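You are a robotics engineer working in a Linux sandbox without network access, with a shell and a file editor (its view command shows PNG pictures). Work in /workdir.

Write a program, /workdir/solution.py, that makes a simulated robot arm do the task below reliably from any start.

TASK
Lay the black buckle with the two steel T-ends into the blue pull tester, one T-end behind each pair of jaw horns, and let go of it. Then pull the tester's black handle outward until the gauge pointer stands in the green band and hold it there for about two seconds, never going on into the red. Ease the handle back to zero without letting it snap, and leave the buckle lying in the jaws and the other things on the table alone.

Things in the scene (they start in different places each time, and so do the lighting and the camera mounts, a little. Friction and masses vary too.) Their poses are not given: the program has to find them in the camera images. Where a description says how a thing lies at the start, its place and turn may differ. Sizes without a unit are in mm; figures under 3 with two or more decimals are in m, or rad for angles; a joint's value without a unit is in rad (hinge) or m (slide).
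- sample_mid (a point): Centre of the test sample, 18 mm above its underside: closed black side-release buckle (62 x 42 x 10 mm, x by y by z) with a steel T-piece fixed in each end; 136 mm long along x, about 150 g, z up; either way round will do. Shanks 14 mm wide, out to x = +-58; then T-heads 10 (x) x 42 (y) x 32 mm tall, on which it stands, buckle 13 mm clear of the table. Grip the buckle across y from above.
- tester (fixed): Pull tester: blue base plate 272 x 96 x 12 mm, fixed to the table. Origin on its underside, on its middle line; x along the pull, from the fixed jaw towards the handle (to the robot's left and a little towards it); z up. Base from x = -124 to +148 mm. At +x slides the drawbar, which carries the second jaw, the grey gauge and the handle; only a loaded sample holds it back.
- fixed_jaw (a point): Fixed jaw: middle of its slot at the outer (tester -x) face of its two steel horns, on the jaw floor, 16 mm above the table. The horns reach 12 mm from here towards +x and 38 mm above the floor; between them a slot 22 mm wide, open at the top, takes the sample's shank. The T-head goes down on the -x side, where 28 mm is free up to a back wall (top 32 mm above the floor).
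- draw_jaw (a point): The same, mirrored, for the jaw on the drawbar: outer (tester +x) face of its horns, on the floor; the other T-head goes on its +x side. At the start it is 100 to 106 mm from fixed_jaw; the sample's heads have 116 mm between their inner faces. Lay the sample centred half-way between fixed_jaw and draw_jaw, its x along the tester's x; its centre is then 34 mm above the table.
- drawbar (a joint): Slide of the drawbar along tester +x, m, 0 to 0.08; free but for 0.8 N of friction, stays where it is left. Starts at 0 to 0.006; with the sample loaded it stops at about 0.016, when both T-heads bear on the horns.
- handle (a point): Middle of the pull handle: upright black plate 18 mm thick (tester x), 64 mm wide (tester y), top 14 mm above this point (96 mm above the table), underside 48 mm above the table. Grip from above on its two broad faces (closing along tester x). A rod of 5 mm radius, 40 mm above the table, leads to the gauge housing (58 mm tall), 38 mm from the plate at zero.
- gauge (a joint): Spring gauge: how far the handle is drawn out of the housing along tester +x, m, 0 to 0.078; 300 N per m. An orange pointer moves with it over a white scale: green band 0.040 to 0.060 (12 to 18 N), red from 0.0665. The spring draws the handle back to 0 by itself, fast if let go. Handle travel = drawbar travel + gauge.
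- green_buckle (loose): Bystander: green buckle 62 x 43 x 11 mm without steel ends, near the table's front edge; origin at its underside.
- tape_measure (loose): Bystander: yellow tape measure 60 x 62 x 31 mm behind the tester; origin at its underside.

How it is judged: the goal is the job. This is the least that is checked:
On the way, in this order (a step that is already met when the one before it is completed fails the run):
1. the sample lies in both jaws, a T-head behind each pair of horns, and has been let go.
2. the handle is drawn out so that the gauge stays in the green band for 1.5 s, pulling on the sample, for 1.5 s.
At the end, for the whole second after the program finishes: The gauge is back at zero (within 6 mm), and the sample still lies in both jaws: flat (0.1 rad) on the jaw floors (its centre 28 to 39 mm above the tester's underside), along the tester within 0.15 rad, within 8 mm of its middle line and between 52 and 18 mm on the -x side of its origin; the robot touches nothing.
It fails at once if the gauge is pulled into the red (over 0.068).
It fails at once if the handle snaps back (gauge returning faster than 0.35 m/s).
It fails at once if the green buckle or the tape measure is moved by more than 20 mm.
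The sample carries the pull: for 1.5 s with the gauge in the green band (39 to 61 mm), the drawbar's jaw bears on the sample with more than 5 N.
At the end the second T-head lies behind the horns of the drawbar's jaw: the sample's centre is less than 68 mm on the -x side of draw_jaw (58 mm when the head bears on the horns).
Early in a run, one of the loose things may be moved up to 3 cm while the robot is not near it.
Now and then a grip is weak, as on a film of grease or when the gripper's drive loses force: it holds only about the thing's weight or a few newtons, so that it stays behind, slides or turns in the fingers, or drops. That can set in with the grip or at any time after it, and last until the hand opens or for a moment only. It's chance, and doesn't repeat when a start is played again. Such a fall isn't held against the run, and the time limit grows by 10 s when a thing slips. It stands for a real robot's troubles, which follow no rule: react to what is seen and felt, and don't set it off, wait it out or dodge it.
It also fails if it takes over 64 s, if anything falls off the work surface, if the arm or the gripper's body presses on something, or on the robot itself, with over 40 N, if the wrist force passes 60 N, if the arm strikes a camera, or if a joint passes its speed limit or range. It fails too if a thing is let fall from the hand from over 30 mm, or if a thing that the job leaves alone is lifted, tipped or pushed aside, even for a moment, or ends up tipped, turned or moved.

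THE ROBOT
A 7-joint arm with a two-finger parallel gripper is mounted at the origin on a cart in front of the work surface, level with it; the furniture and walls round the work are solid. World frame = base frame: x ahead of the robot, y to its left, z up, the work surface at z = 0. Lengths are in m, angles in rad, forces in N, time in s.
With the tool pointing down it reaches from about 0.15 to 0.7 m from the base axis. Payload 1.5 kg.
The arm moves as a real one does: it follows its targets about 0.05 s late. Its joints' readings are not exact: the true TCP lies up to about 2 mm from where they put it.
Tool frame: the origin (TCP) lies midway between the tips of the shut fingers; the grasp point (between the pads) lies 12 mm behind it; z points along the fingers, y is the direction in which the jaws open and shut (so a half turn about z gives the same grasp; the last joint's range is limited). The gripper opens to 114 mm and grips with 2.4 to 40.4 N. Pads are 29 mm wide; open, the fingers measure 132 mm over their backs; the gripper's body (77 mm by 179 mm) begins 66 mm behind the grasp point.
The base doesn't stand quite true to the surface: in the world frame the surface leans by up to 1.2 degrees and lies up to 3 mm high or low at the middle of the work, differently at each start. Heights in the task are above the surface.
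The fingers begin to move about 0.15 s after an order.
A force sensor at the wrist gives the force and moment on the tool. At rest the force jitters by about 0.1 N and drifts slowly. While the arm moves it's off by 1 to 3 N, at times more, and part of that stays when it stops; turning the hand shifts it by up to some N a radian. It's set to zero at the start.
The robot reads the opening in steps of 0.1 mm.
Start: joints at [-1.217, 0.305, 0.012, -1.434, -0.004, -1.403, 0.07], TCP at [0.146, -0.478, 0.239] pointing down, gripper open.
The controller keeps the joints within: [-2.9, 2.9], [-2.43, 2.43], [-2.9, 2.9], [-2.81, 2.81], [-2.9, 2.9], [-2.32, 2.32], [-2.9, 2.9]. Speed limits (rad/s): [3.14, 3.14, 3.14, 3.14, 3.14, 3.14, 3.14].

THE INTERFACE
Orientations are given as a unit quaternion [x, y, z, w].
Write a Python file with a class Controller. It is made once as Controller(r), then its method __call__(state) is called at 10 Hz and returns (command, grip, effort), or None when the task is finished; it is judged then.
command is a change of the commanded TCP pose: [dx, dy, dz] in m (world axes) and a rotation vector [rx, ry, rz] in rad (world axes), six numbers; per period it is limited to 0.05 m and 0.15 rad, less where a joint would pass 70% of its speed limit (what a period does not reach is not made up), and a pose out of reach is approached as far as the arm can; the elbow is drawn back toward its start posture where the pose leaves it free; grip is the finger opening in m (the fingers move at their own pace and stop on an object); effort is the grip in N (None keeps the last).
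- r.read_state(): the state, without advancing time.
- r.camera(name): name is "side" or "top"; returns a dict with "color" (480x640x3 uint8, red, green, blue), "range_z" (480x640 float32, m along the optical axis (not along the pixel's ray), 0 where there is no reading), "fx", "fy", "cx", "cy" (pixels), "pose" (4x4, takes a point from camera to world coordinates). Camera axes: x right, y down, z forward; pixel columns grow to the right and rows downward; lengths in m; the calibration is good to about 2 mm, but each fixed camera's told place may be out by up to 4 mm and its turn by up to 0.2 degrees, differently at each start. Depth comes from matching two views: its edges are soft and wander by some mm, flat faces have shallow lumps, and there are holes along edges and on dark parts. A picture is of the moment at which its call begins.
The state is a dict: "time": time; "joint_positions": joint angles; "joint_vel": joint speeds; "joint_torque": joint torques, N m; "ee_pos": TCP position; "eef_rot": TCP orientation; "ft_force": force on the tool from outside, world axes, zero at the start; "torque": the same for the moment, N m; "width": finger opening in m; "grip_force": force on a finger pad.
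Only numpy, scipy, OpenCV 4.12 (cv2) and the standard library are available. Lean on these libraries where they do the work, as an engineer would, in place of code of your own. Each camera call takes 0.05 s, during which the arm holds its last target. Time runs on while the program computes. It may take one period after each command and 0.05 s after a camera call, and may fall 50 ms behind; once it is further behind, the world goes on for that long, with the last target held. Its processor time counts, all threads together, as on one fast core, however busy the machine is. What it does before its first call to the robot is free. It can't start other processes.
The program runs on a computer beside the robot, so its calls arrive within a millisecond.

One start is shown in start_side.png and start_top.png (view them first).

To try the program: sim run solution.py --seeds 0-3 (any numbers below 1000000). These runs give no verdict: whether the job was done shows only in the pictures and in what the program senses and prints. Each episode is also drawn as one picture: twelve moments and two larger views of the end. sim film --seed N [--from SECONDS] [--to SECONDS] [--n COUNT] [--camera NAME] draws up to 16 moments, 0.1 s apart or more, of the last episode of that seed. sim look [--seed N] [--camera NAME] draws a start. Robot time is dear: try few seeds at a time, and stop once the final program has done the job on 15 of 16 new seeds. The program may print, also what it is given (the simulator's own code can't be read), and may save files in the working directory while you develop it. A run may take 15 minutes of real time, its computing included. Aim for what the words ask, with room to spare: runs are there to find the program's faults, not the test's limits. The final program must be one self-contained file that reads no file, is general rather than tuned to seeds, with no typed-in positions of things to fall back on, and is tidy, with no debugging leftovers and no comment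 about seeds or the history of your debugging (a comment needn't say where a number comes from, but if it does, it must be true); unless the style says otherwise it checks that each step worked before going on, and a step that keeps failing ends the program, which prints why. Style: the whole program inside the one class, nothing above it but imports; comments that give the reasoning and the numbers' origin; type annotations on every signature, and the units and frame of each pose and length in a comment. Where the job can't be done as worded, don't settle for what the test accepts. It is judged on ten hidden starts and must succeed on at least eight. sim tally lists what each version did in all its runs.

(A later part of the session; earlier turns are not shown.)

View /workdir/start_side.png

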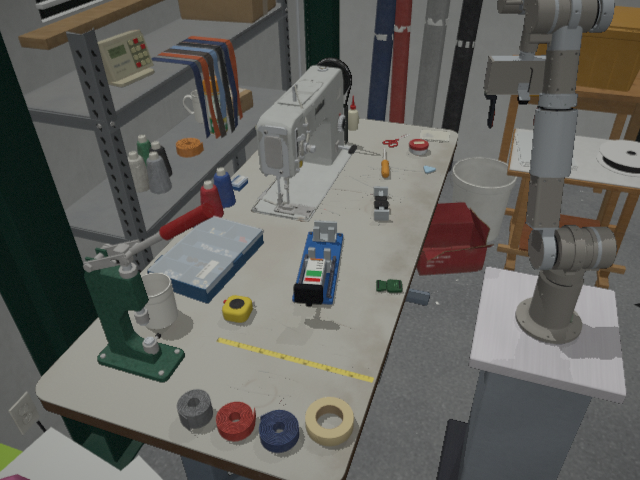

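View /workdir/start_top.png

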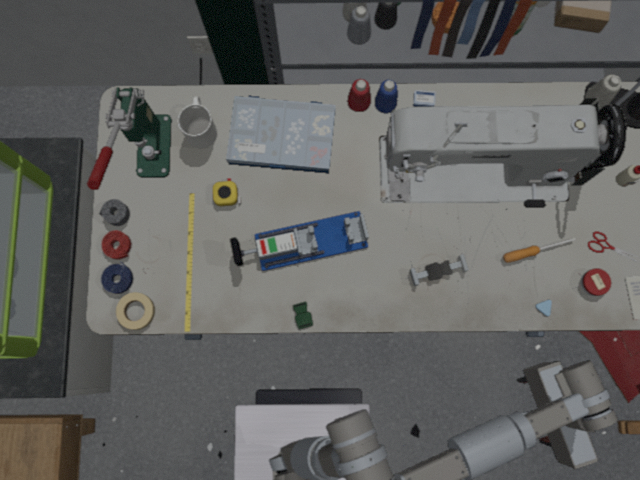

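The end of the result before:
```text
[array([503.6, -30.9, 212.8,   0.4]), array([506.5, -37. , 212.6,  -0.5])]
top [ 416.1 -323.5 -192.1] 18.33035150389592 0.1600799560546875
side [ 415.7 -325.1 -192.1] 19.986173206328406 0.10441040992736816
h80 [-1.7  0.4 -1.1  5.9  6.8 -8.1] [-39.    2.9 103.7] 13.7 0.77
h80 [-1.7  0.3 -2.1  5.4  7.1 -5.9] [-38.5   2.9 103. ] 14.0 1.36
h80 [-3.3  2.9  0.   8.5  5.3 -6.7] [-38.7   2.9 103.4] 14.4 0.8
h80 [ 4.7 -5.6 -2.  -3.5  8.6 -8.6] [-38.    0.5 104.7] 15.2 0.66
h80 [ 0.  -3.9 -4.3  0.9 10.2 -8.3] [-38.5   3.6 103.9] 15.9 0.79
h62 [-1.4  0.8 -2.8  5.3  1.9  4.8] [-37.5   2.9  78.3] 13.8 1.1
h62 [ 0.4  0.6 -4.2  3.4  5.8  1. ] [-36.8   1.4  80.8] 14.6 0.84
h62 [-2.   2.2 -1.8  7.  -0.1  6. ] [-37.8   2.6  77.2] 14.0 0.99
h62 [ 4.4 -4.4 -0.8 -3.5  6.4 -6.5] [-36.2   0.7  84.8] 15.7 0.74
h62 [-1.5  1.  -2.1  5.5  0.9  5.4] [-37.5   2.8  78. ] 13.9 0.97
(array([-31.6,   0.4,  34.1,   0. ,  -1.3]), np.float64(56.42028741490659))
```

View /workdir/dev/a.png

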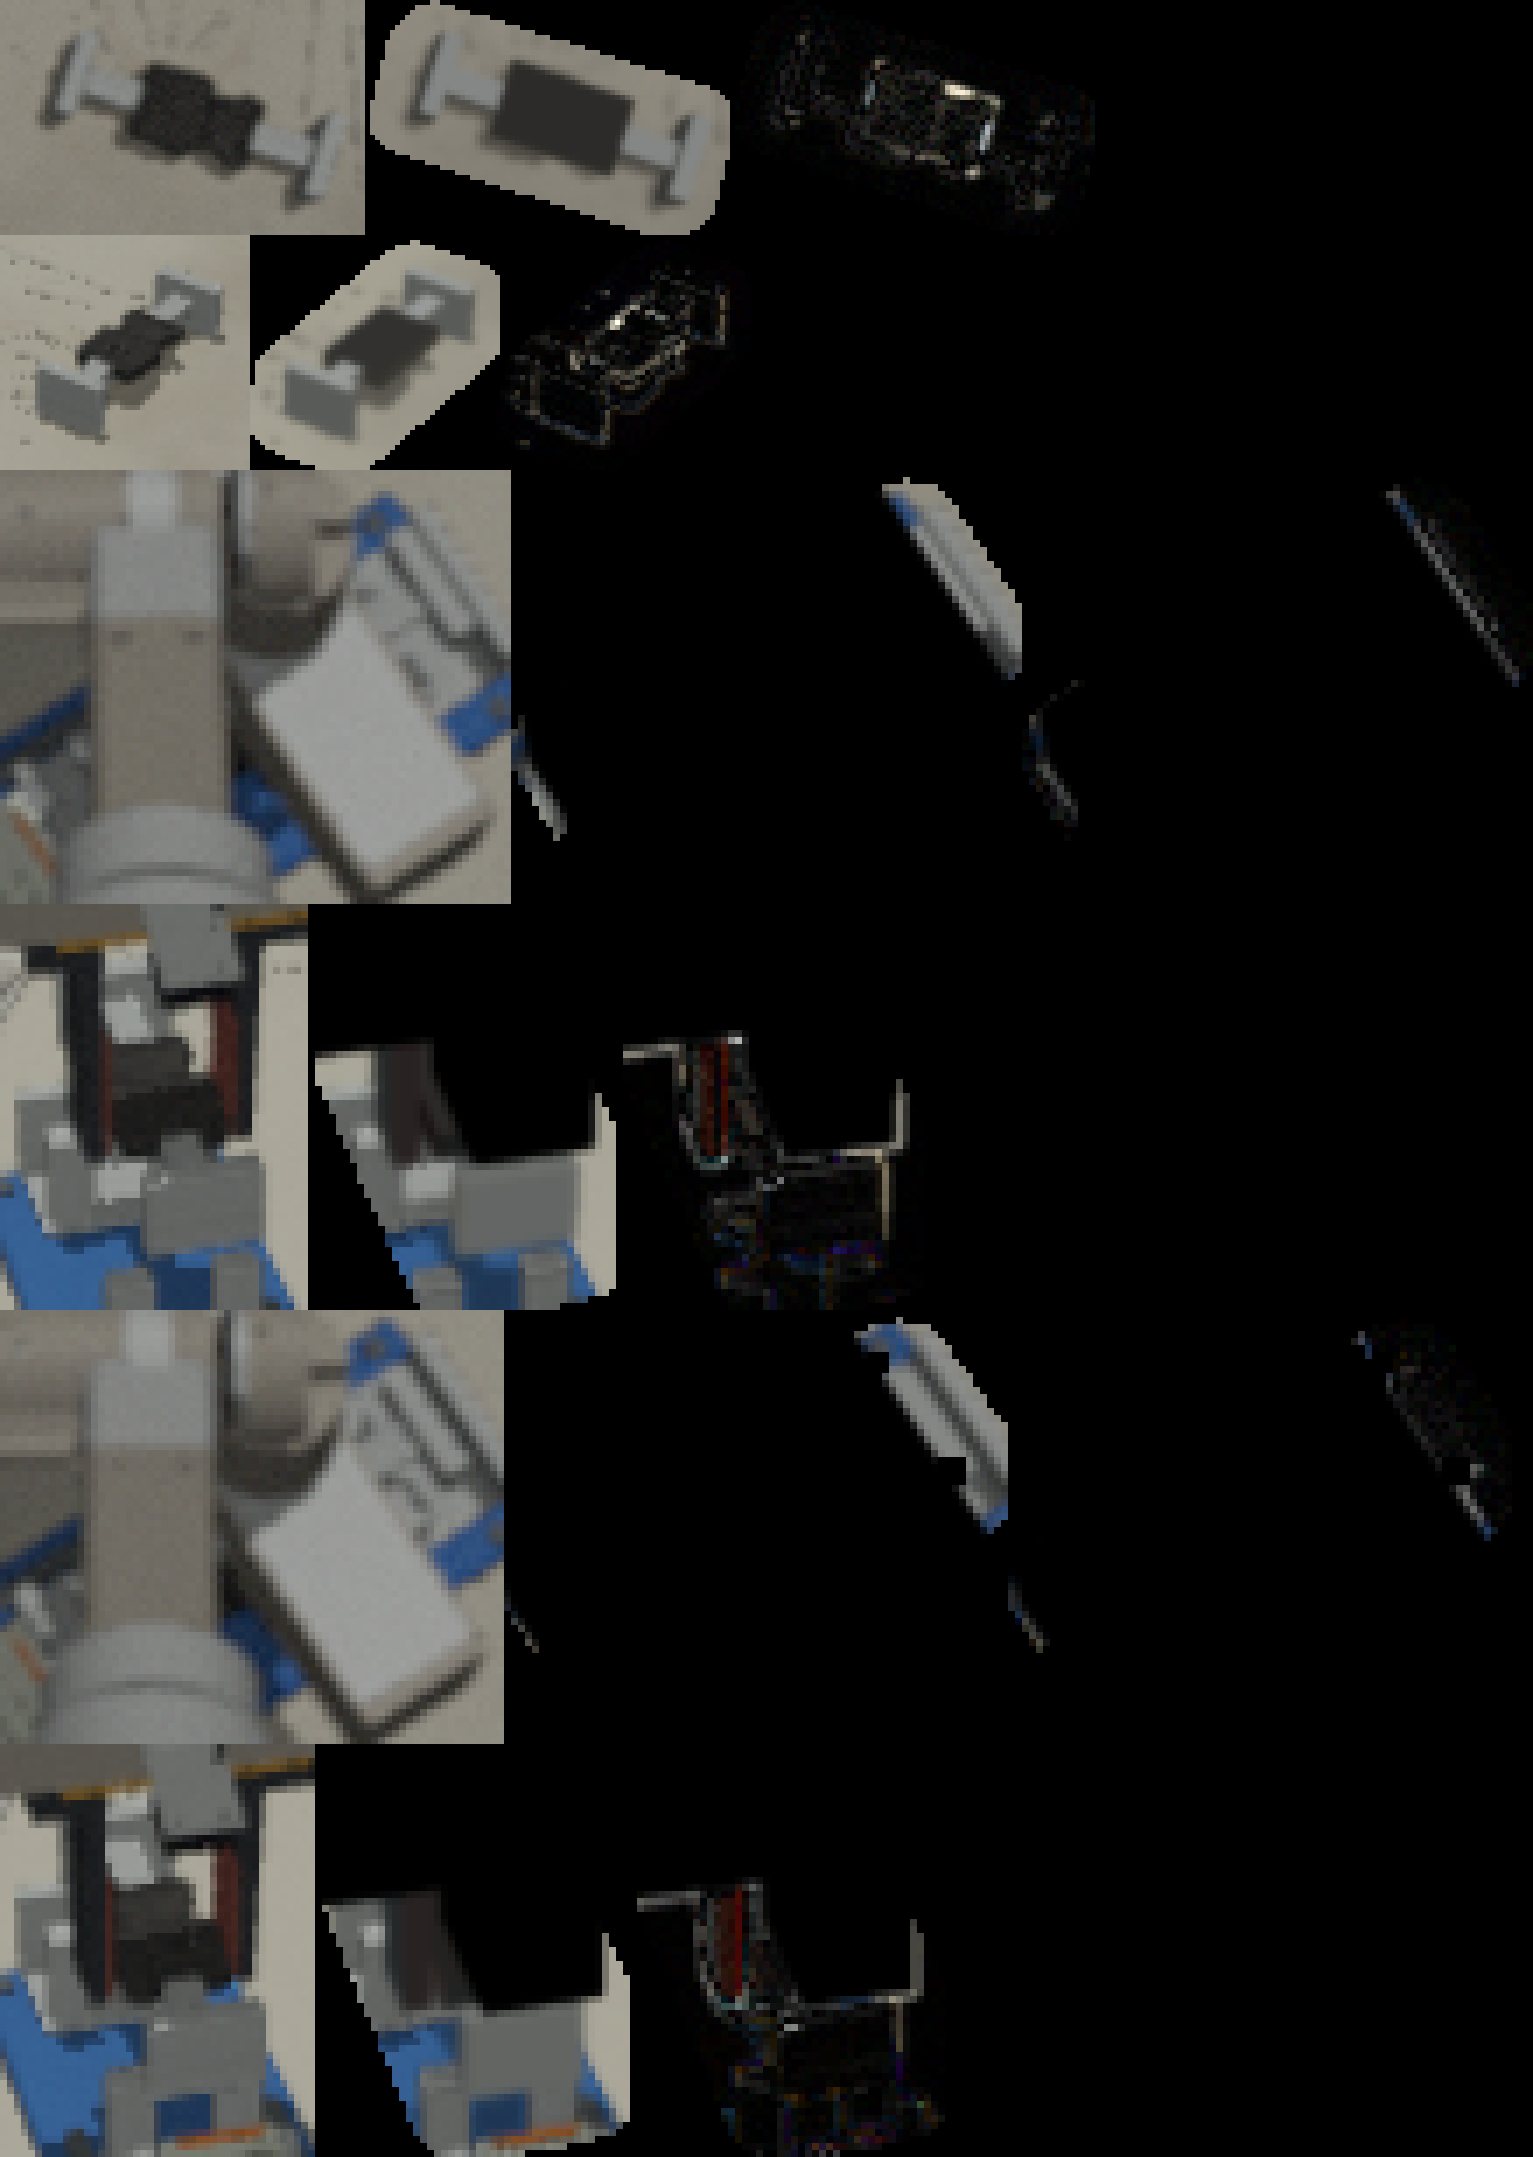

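```bash
cd /workdir/dev; cat > per3.py <<'E'
exec(open('per2.py').read().split("L=[]")[0])
def hand(k):
  st=im[k]['st'];H=np.eye(4);H[:3,:3]=Rotation.from_quat(st['eef_rot']).as_matrix()@np.diag([1,-1,-1]);H[:3,3]=st['ee_pos'];return H
R=[]
for k in('above','h80','up','overh'):
  r=[]
  for c in('top','side'):
    V=view(k,c);H=hand(k);w=im[k]['st']['width']*500;u,v=project(V,H[:3,3]+[0,0,.07]).astype(int);a=cv2.resize(V['color'][v-60:v+60,u-60:u+60,::-1],None,fx=8,fy=8,interpolation=cv2.INTER_CUBIC)
    for s in place(H,[(0,-14.5,14.5,w,w+9,0,75),(0,-14.5,14.5,-w-9,-w,0,75),(0,-38.5,38.5,-89.5,89.5,78,160),(0,-80,-38,-16,16,85,110)]):
        P=((project(V,corners(s))-[u-60,v-60]+.5)*8).astype(int)
        for i in range(8):
            for b in(1,2,4):
                if not i&b:cv2.line(a,tuple(P[i].tolist()),tuple(P[i|b].tolist()),(0,255,255),1)
    r.append(a)
  R.append(np.hstack(r))
cv2.imwrite('a.png',np.vstack(R[1:3]));cv2.imwrite('b.png',np.vstack(R[::3]))
E
python3 per3.py
```

View /workdir/dev/a.png

View /workdir/dev/b.png

```text
[array([503.6, -30.9, 212.8,   0.4]), array([506.5, -37. , 212.6,  -0.5])]
```

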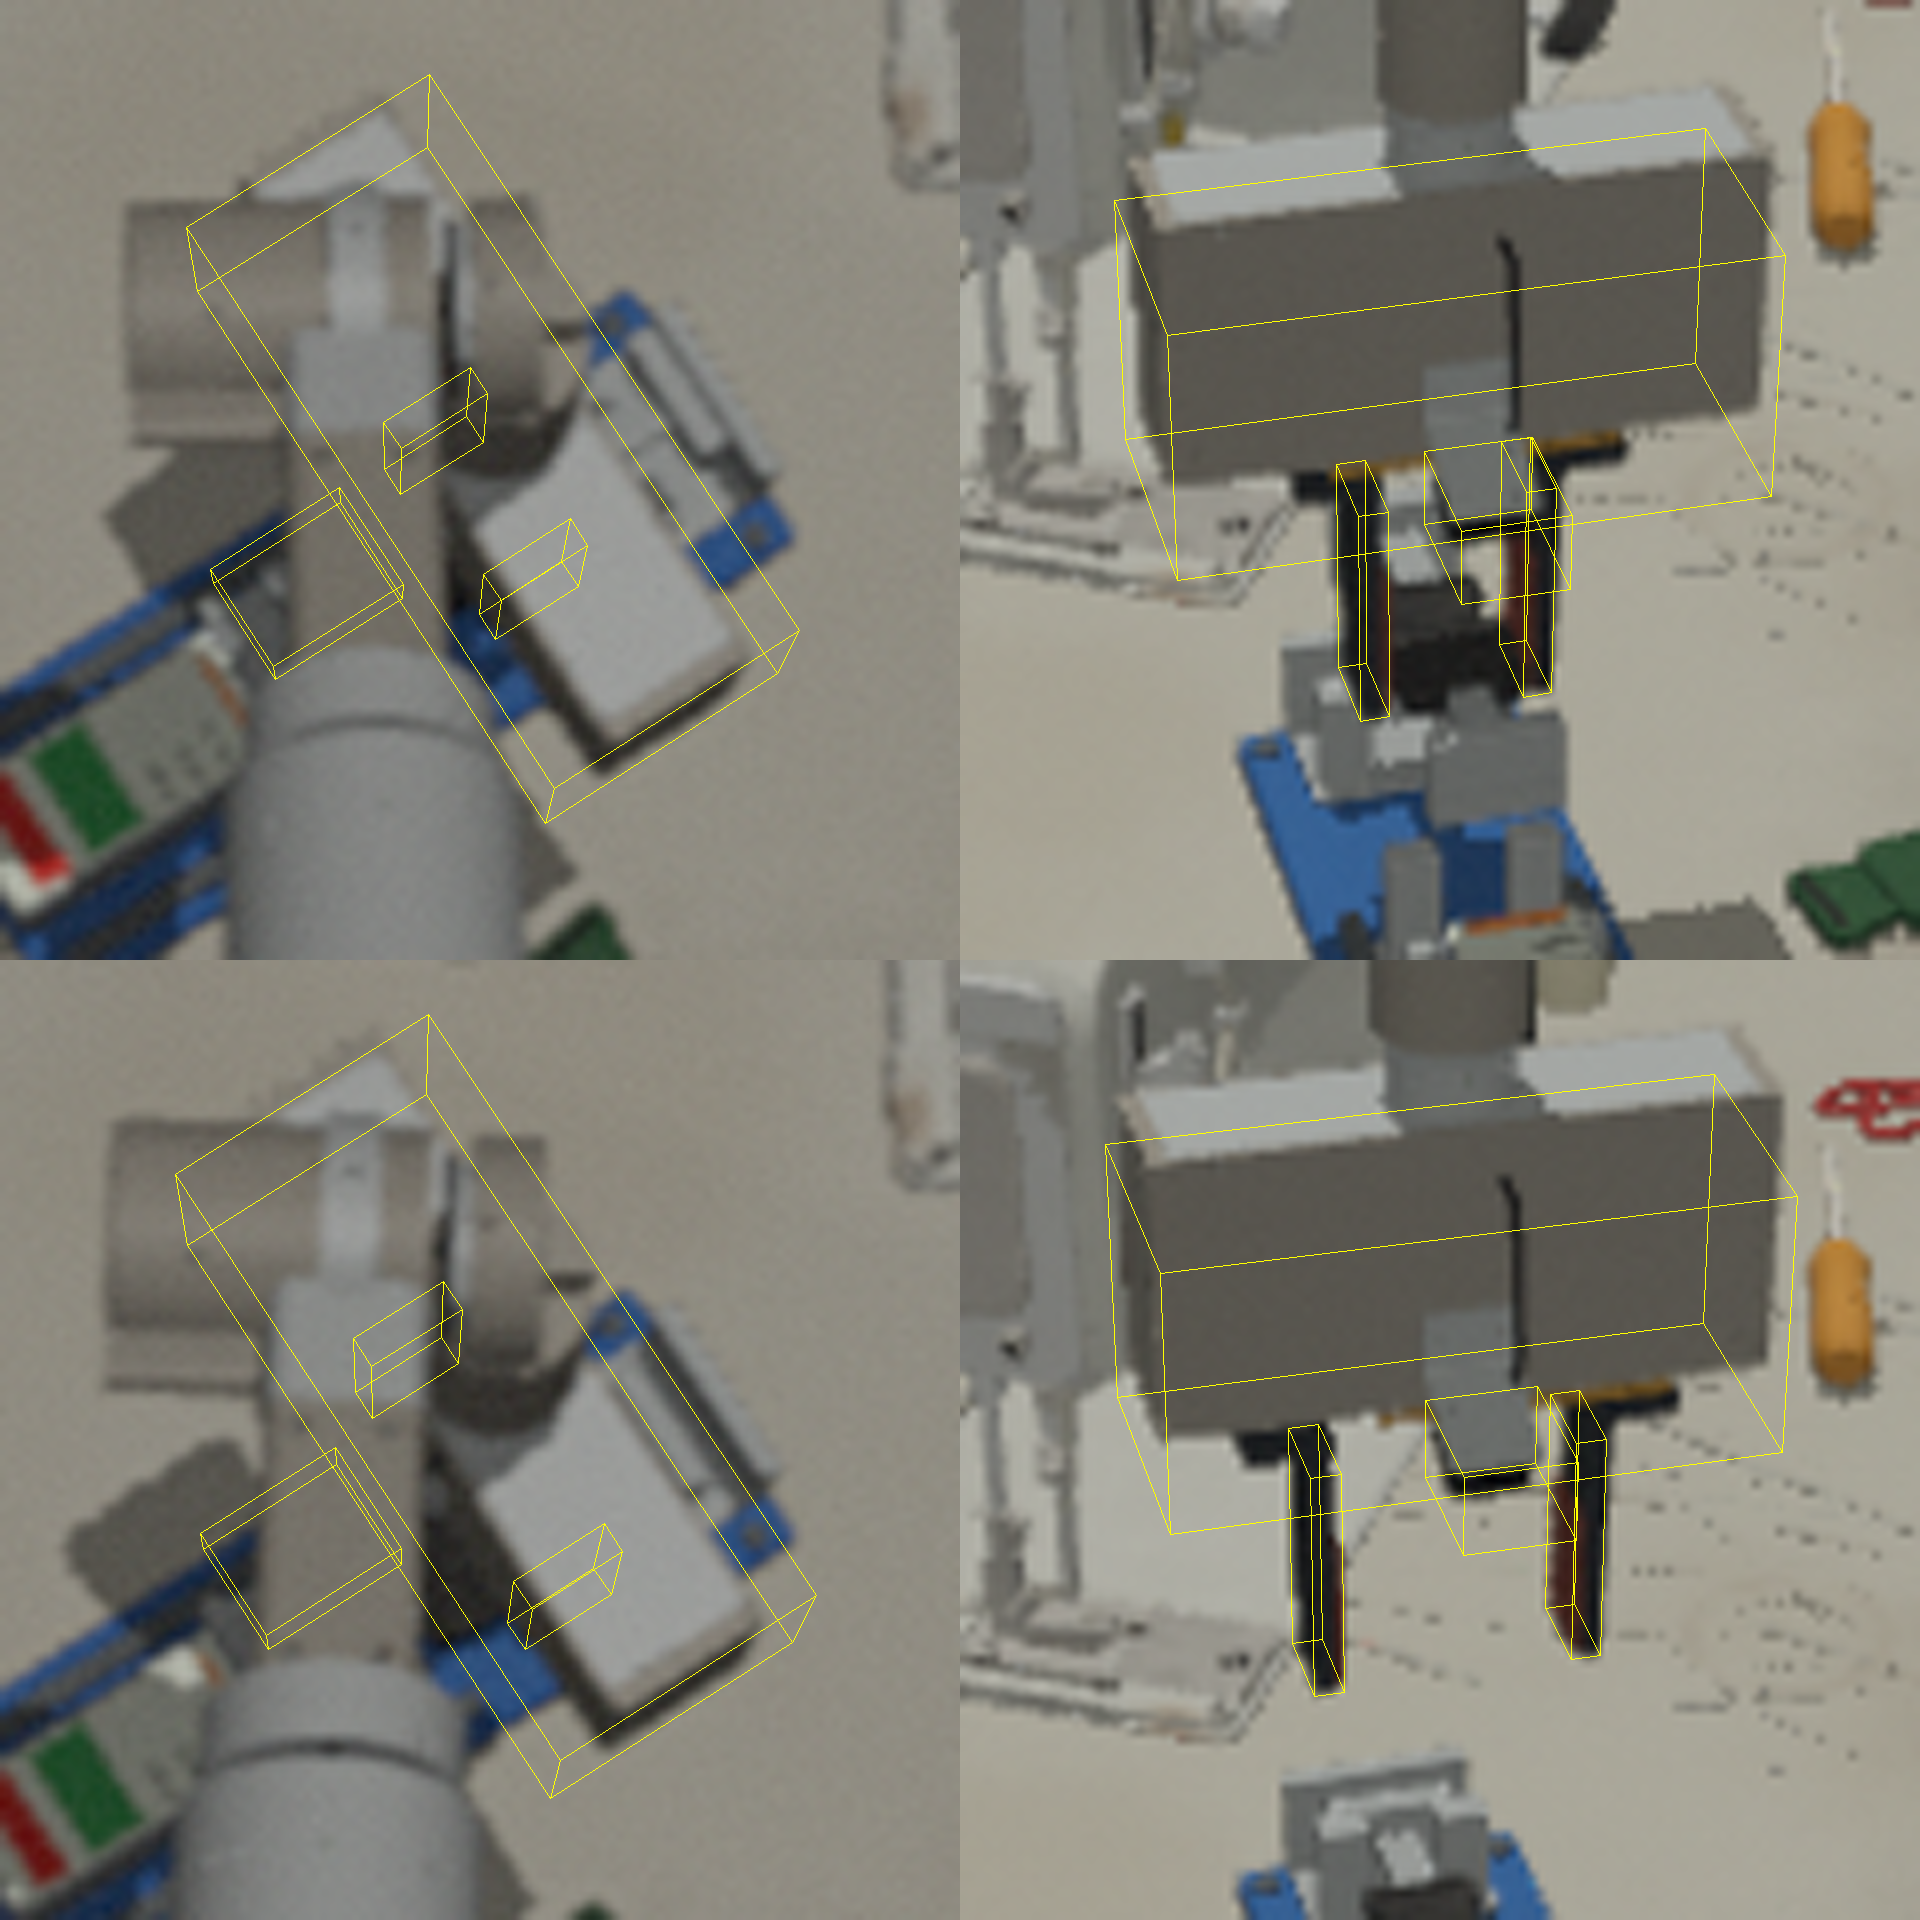

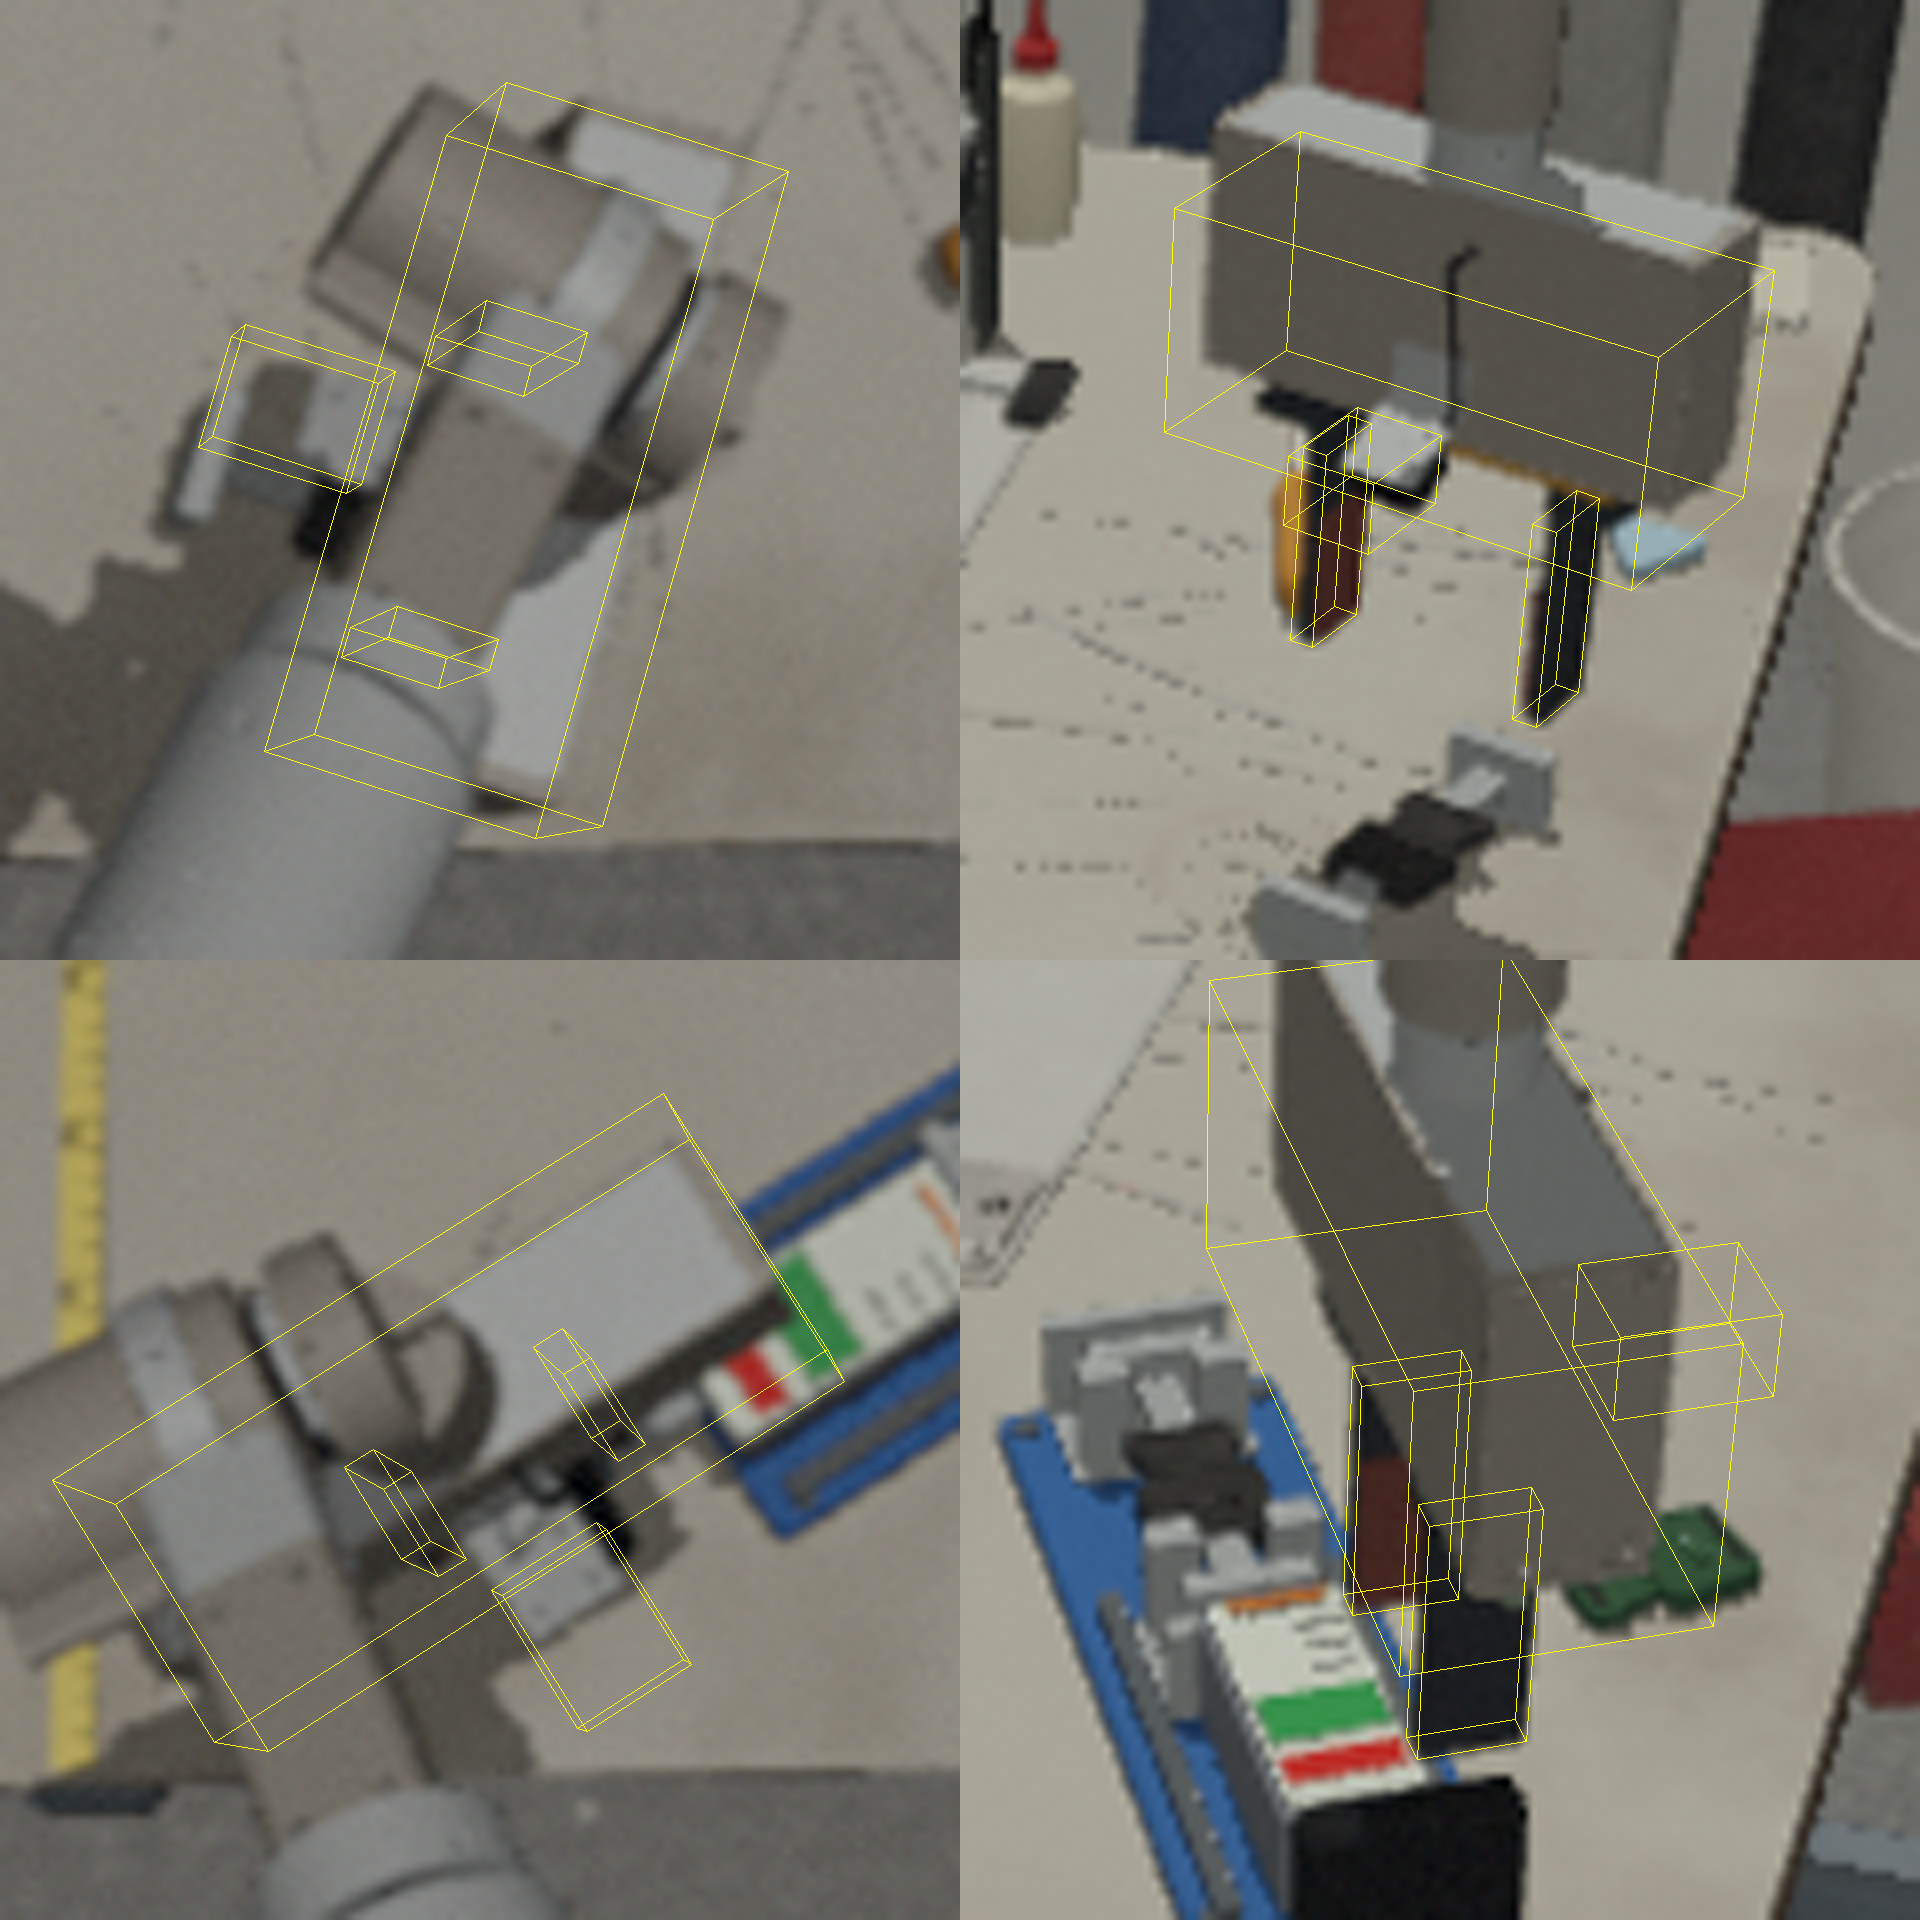

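```bash
cd /workdir/dev; cat > per4.py <<'E'
exec(open('per2.py').read().split("L=[]")[0])
L=[]
FI=[(FING,-13,13,23,31,0,85),(FING,-13,13,-31,-23,0,85),(RED,-13,13,21,23,0,46),(RED,-13,13,-23,-21,0,46)]
BODY=[(HID,-24,24,-88,88,85,182),(HID,-52,-24,-15,15,80,100)]
for k in('h80','h62'):
  st=im[k]['st'];R=Rotation.from_quat(st['eef_rot']).as_matrix()@np.diag([1,-1,-1]);H=np.eye(4);H[:3,:3]=R;H[:3,3]=st['ee_pos']
  print('nominal hand',(np.linalg.inv(TT)@H)[:3,3]*1e3)
  def poses(x):
    Hh=H.copy();Hh[:3,3]+=x[:3]/1e3;return Hh,Hh@frame([x[3]/1e3,0,.01+x[4]/1e3],0,x[5]/100)
  def m(x):
    Hh,S=poses(x);return place(S,SAMPLE)+place(Hh,FI)
  Ws=[]
  for c in('top','side'):
    V=view(k,c);W=window(V,m(np.zeros(6))[:5]+m(np.zeros(6))[7:],7,im['start'][c]['color']);Ws.append(W)
    hid=render(W,place(H,BODY))[...,1]>.1;W['mask']&=cv2.dilate(hid.astype('u1'),np.ones((3,3)))==0
    if c=='top':
        hi=((pts(V)[...,2]>st['ee_pos'][2]+.2)&(V['range_z']>0)).astype('u1');h,w=W['mask'].shape;W['mask']&=hi[W['lo'][1]:W['lo'][1]+h,W['lo'][0]:W['lo'][0]+w]==0
  for x0 in([0,0,0],[4,4,0],[-4,4,0],[4,-4,0],[-4,-4,0],[0,-8,4],[0,8,-4]):
    t=time.time();x,cost=fit(Ws,m,x0+[0,0,0],prior=np.array([.3,.3,.5,.3,.5,.5]));S=np.linalg.inv(TT)@poses(x)[1];print(k,x,S[:3,3]*1e3,round(cost,1),round(time.time()-t,2))
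    if not any(x0):L+=[up(resid(W,m(x),1),7) for W in Ws]
cv2.imwrite('a.png',stack(L))
E
export OMP_NUM_THREADS=1; python3 per4.py
```

View /workdir/dev/a.png

```text
[array([503.6, -30.9, 212.8,   0.4]), array([506.5, -37. , 212.6,  -0.5])]
nominal hand [-34.4   1.5  88. ]
h80 [-0.3 -1.2  1.   4.6 -2.4  3.6] [-39.8   2.5  96.6] 38.6 0.67
h80 [-0.3 -0.8  2.   5.3 -4.2  4.4] [-40.1   2.2  95.9] 38.5 1.12
h80 [-0.8  0.2  2.2  6.7 -4.7  4.9] [-40.4   2.2  95.5] 38.4 0.92
h80 [ 0.9 -3.9 -0.7  1.8 -1.2  4.3] [-40.    2.9  96.1] 38.5 0.54
h80 [-0.2 -1.1  1.7  4.4 -3.4  4.8] [-39.6   2.4  96.4] 38.2 1.04
h80 [ 2.9 -8.7 -2.1 -2.6 -0.6  4.5] [-40.7   3.7  95.3] 41.5 0.84
h80 [-2.5  5.7  6.8  6.6 -5.7  6.4] [-34.7   0.8  99.1] 48.8 1.09
nominal hand [-33.7   2.   69.2]
h62 [-0.3 -1.2  1.   3.9 -3.4  2.4] [-38.4   3.   76.8] 37.2 0.6
h62 [-2.1  4.4  6.1  5.2 -5.5  3. ] [-34.    1.6  79.7] 43.5 1.25
h62 [-1.1  0.9  3.1  6.1 -5.6  2.7] [-38.4   2.5  76.7] 36.5 0.93
h62 [ 0.1 -2.1  1.2  2.9 -3.6  2.8] [-38.4   3.2  76.7] 37.6 0.84
h62 [-1.1  0.4  2.7  5.5 -5.1  2.7] [-38.2   2.8  76.9] 36.6 0.62
h62 [ 0.1 -2.3  1.3  2.7 -3.7  2.2] [-38.3   3.2  76.9] 37.6 0.91
h62 [-4.1 11.3 11.1  1.3 -3.9  6.5] [-23.2  -0.3  86.3] 47.2 0.91
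```

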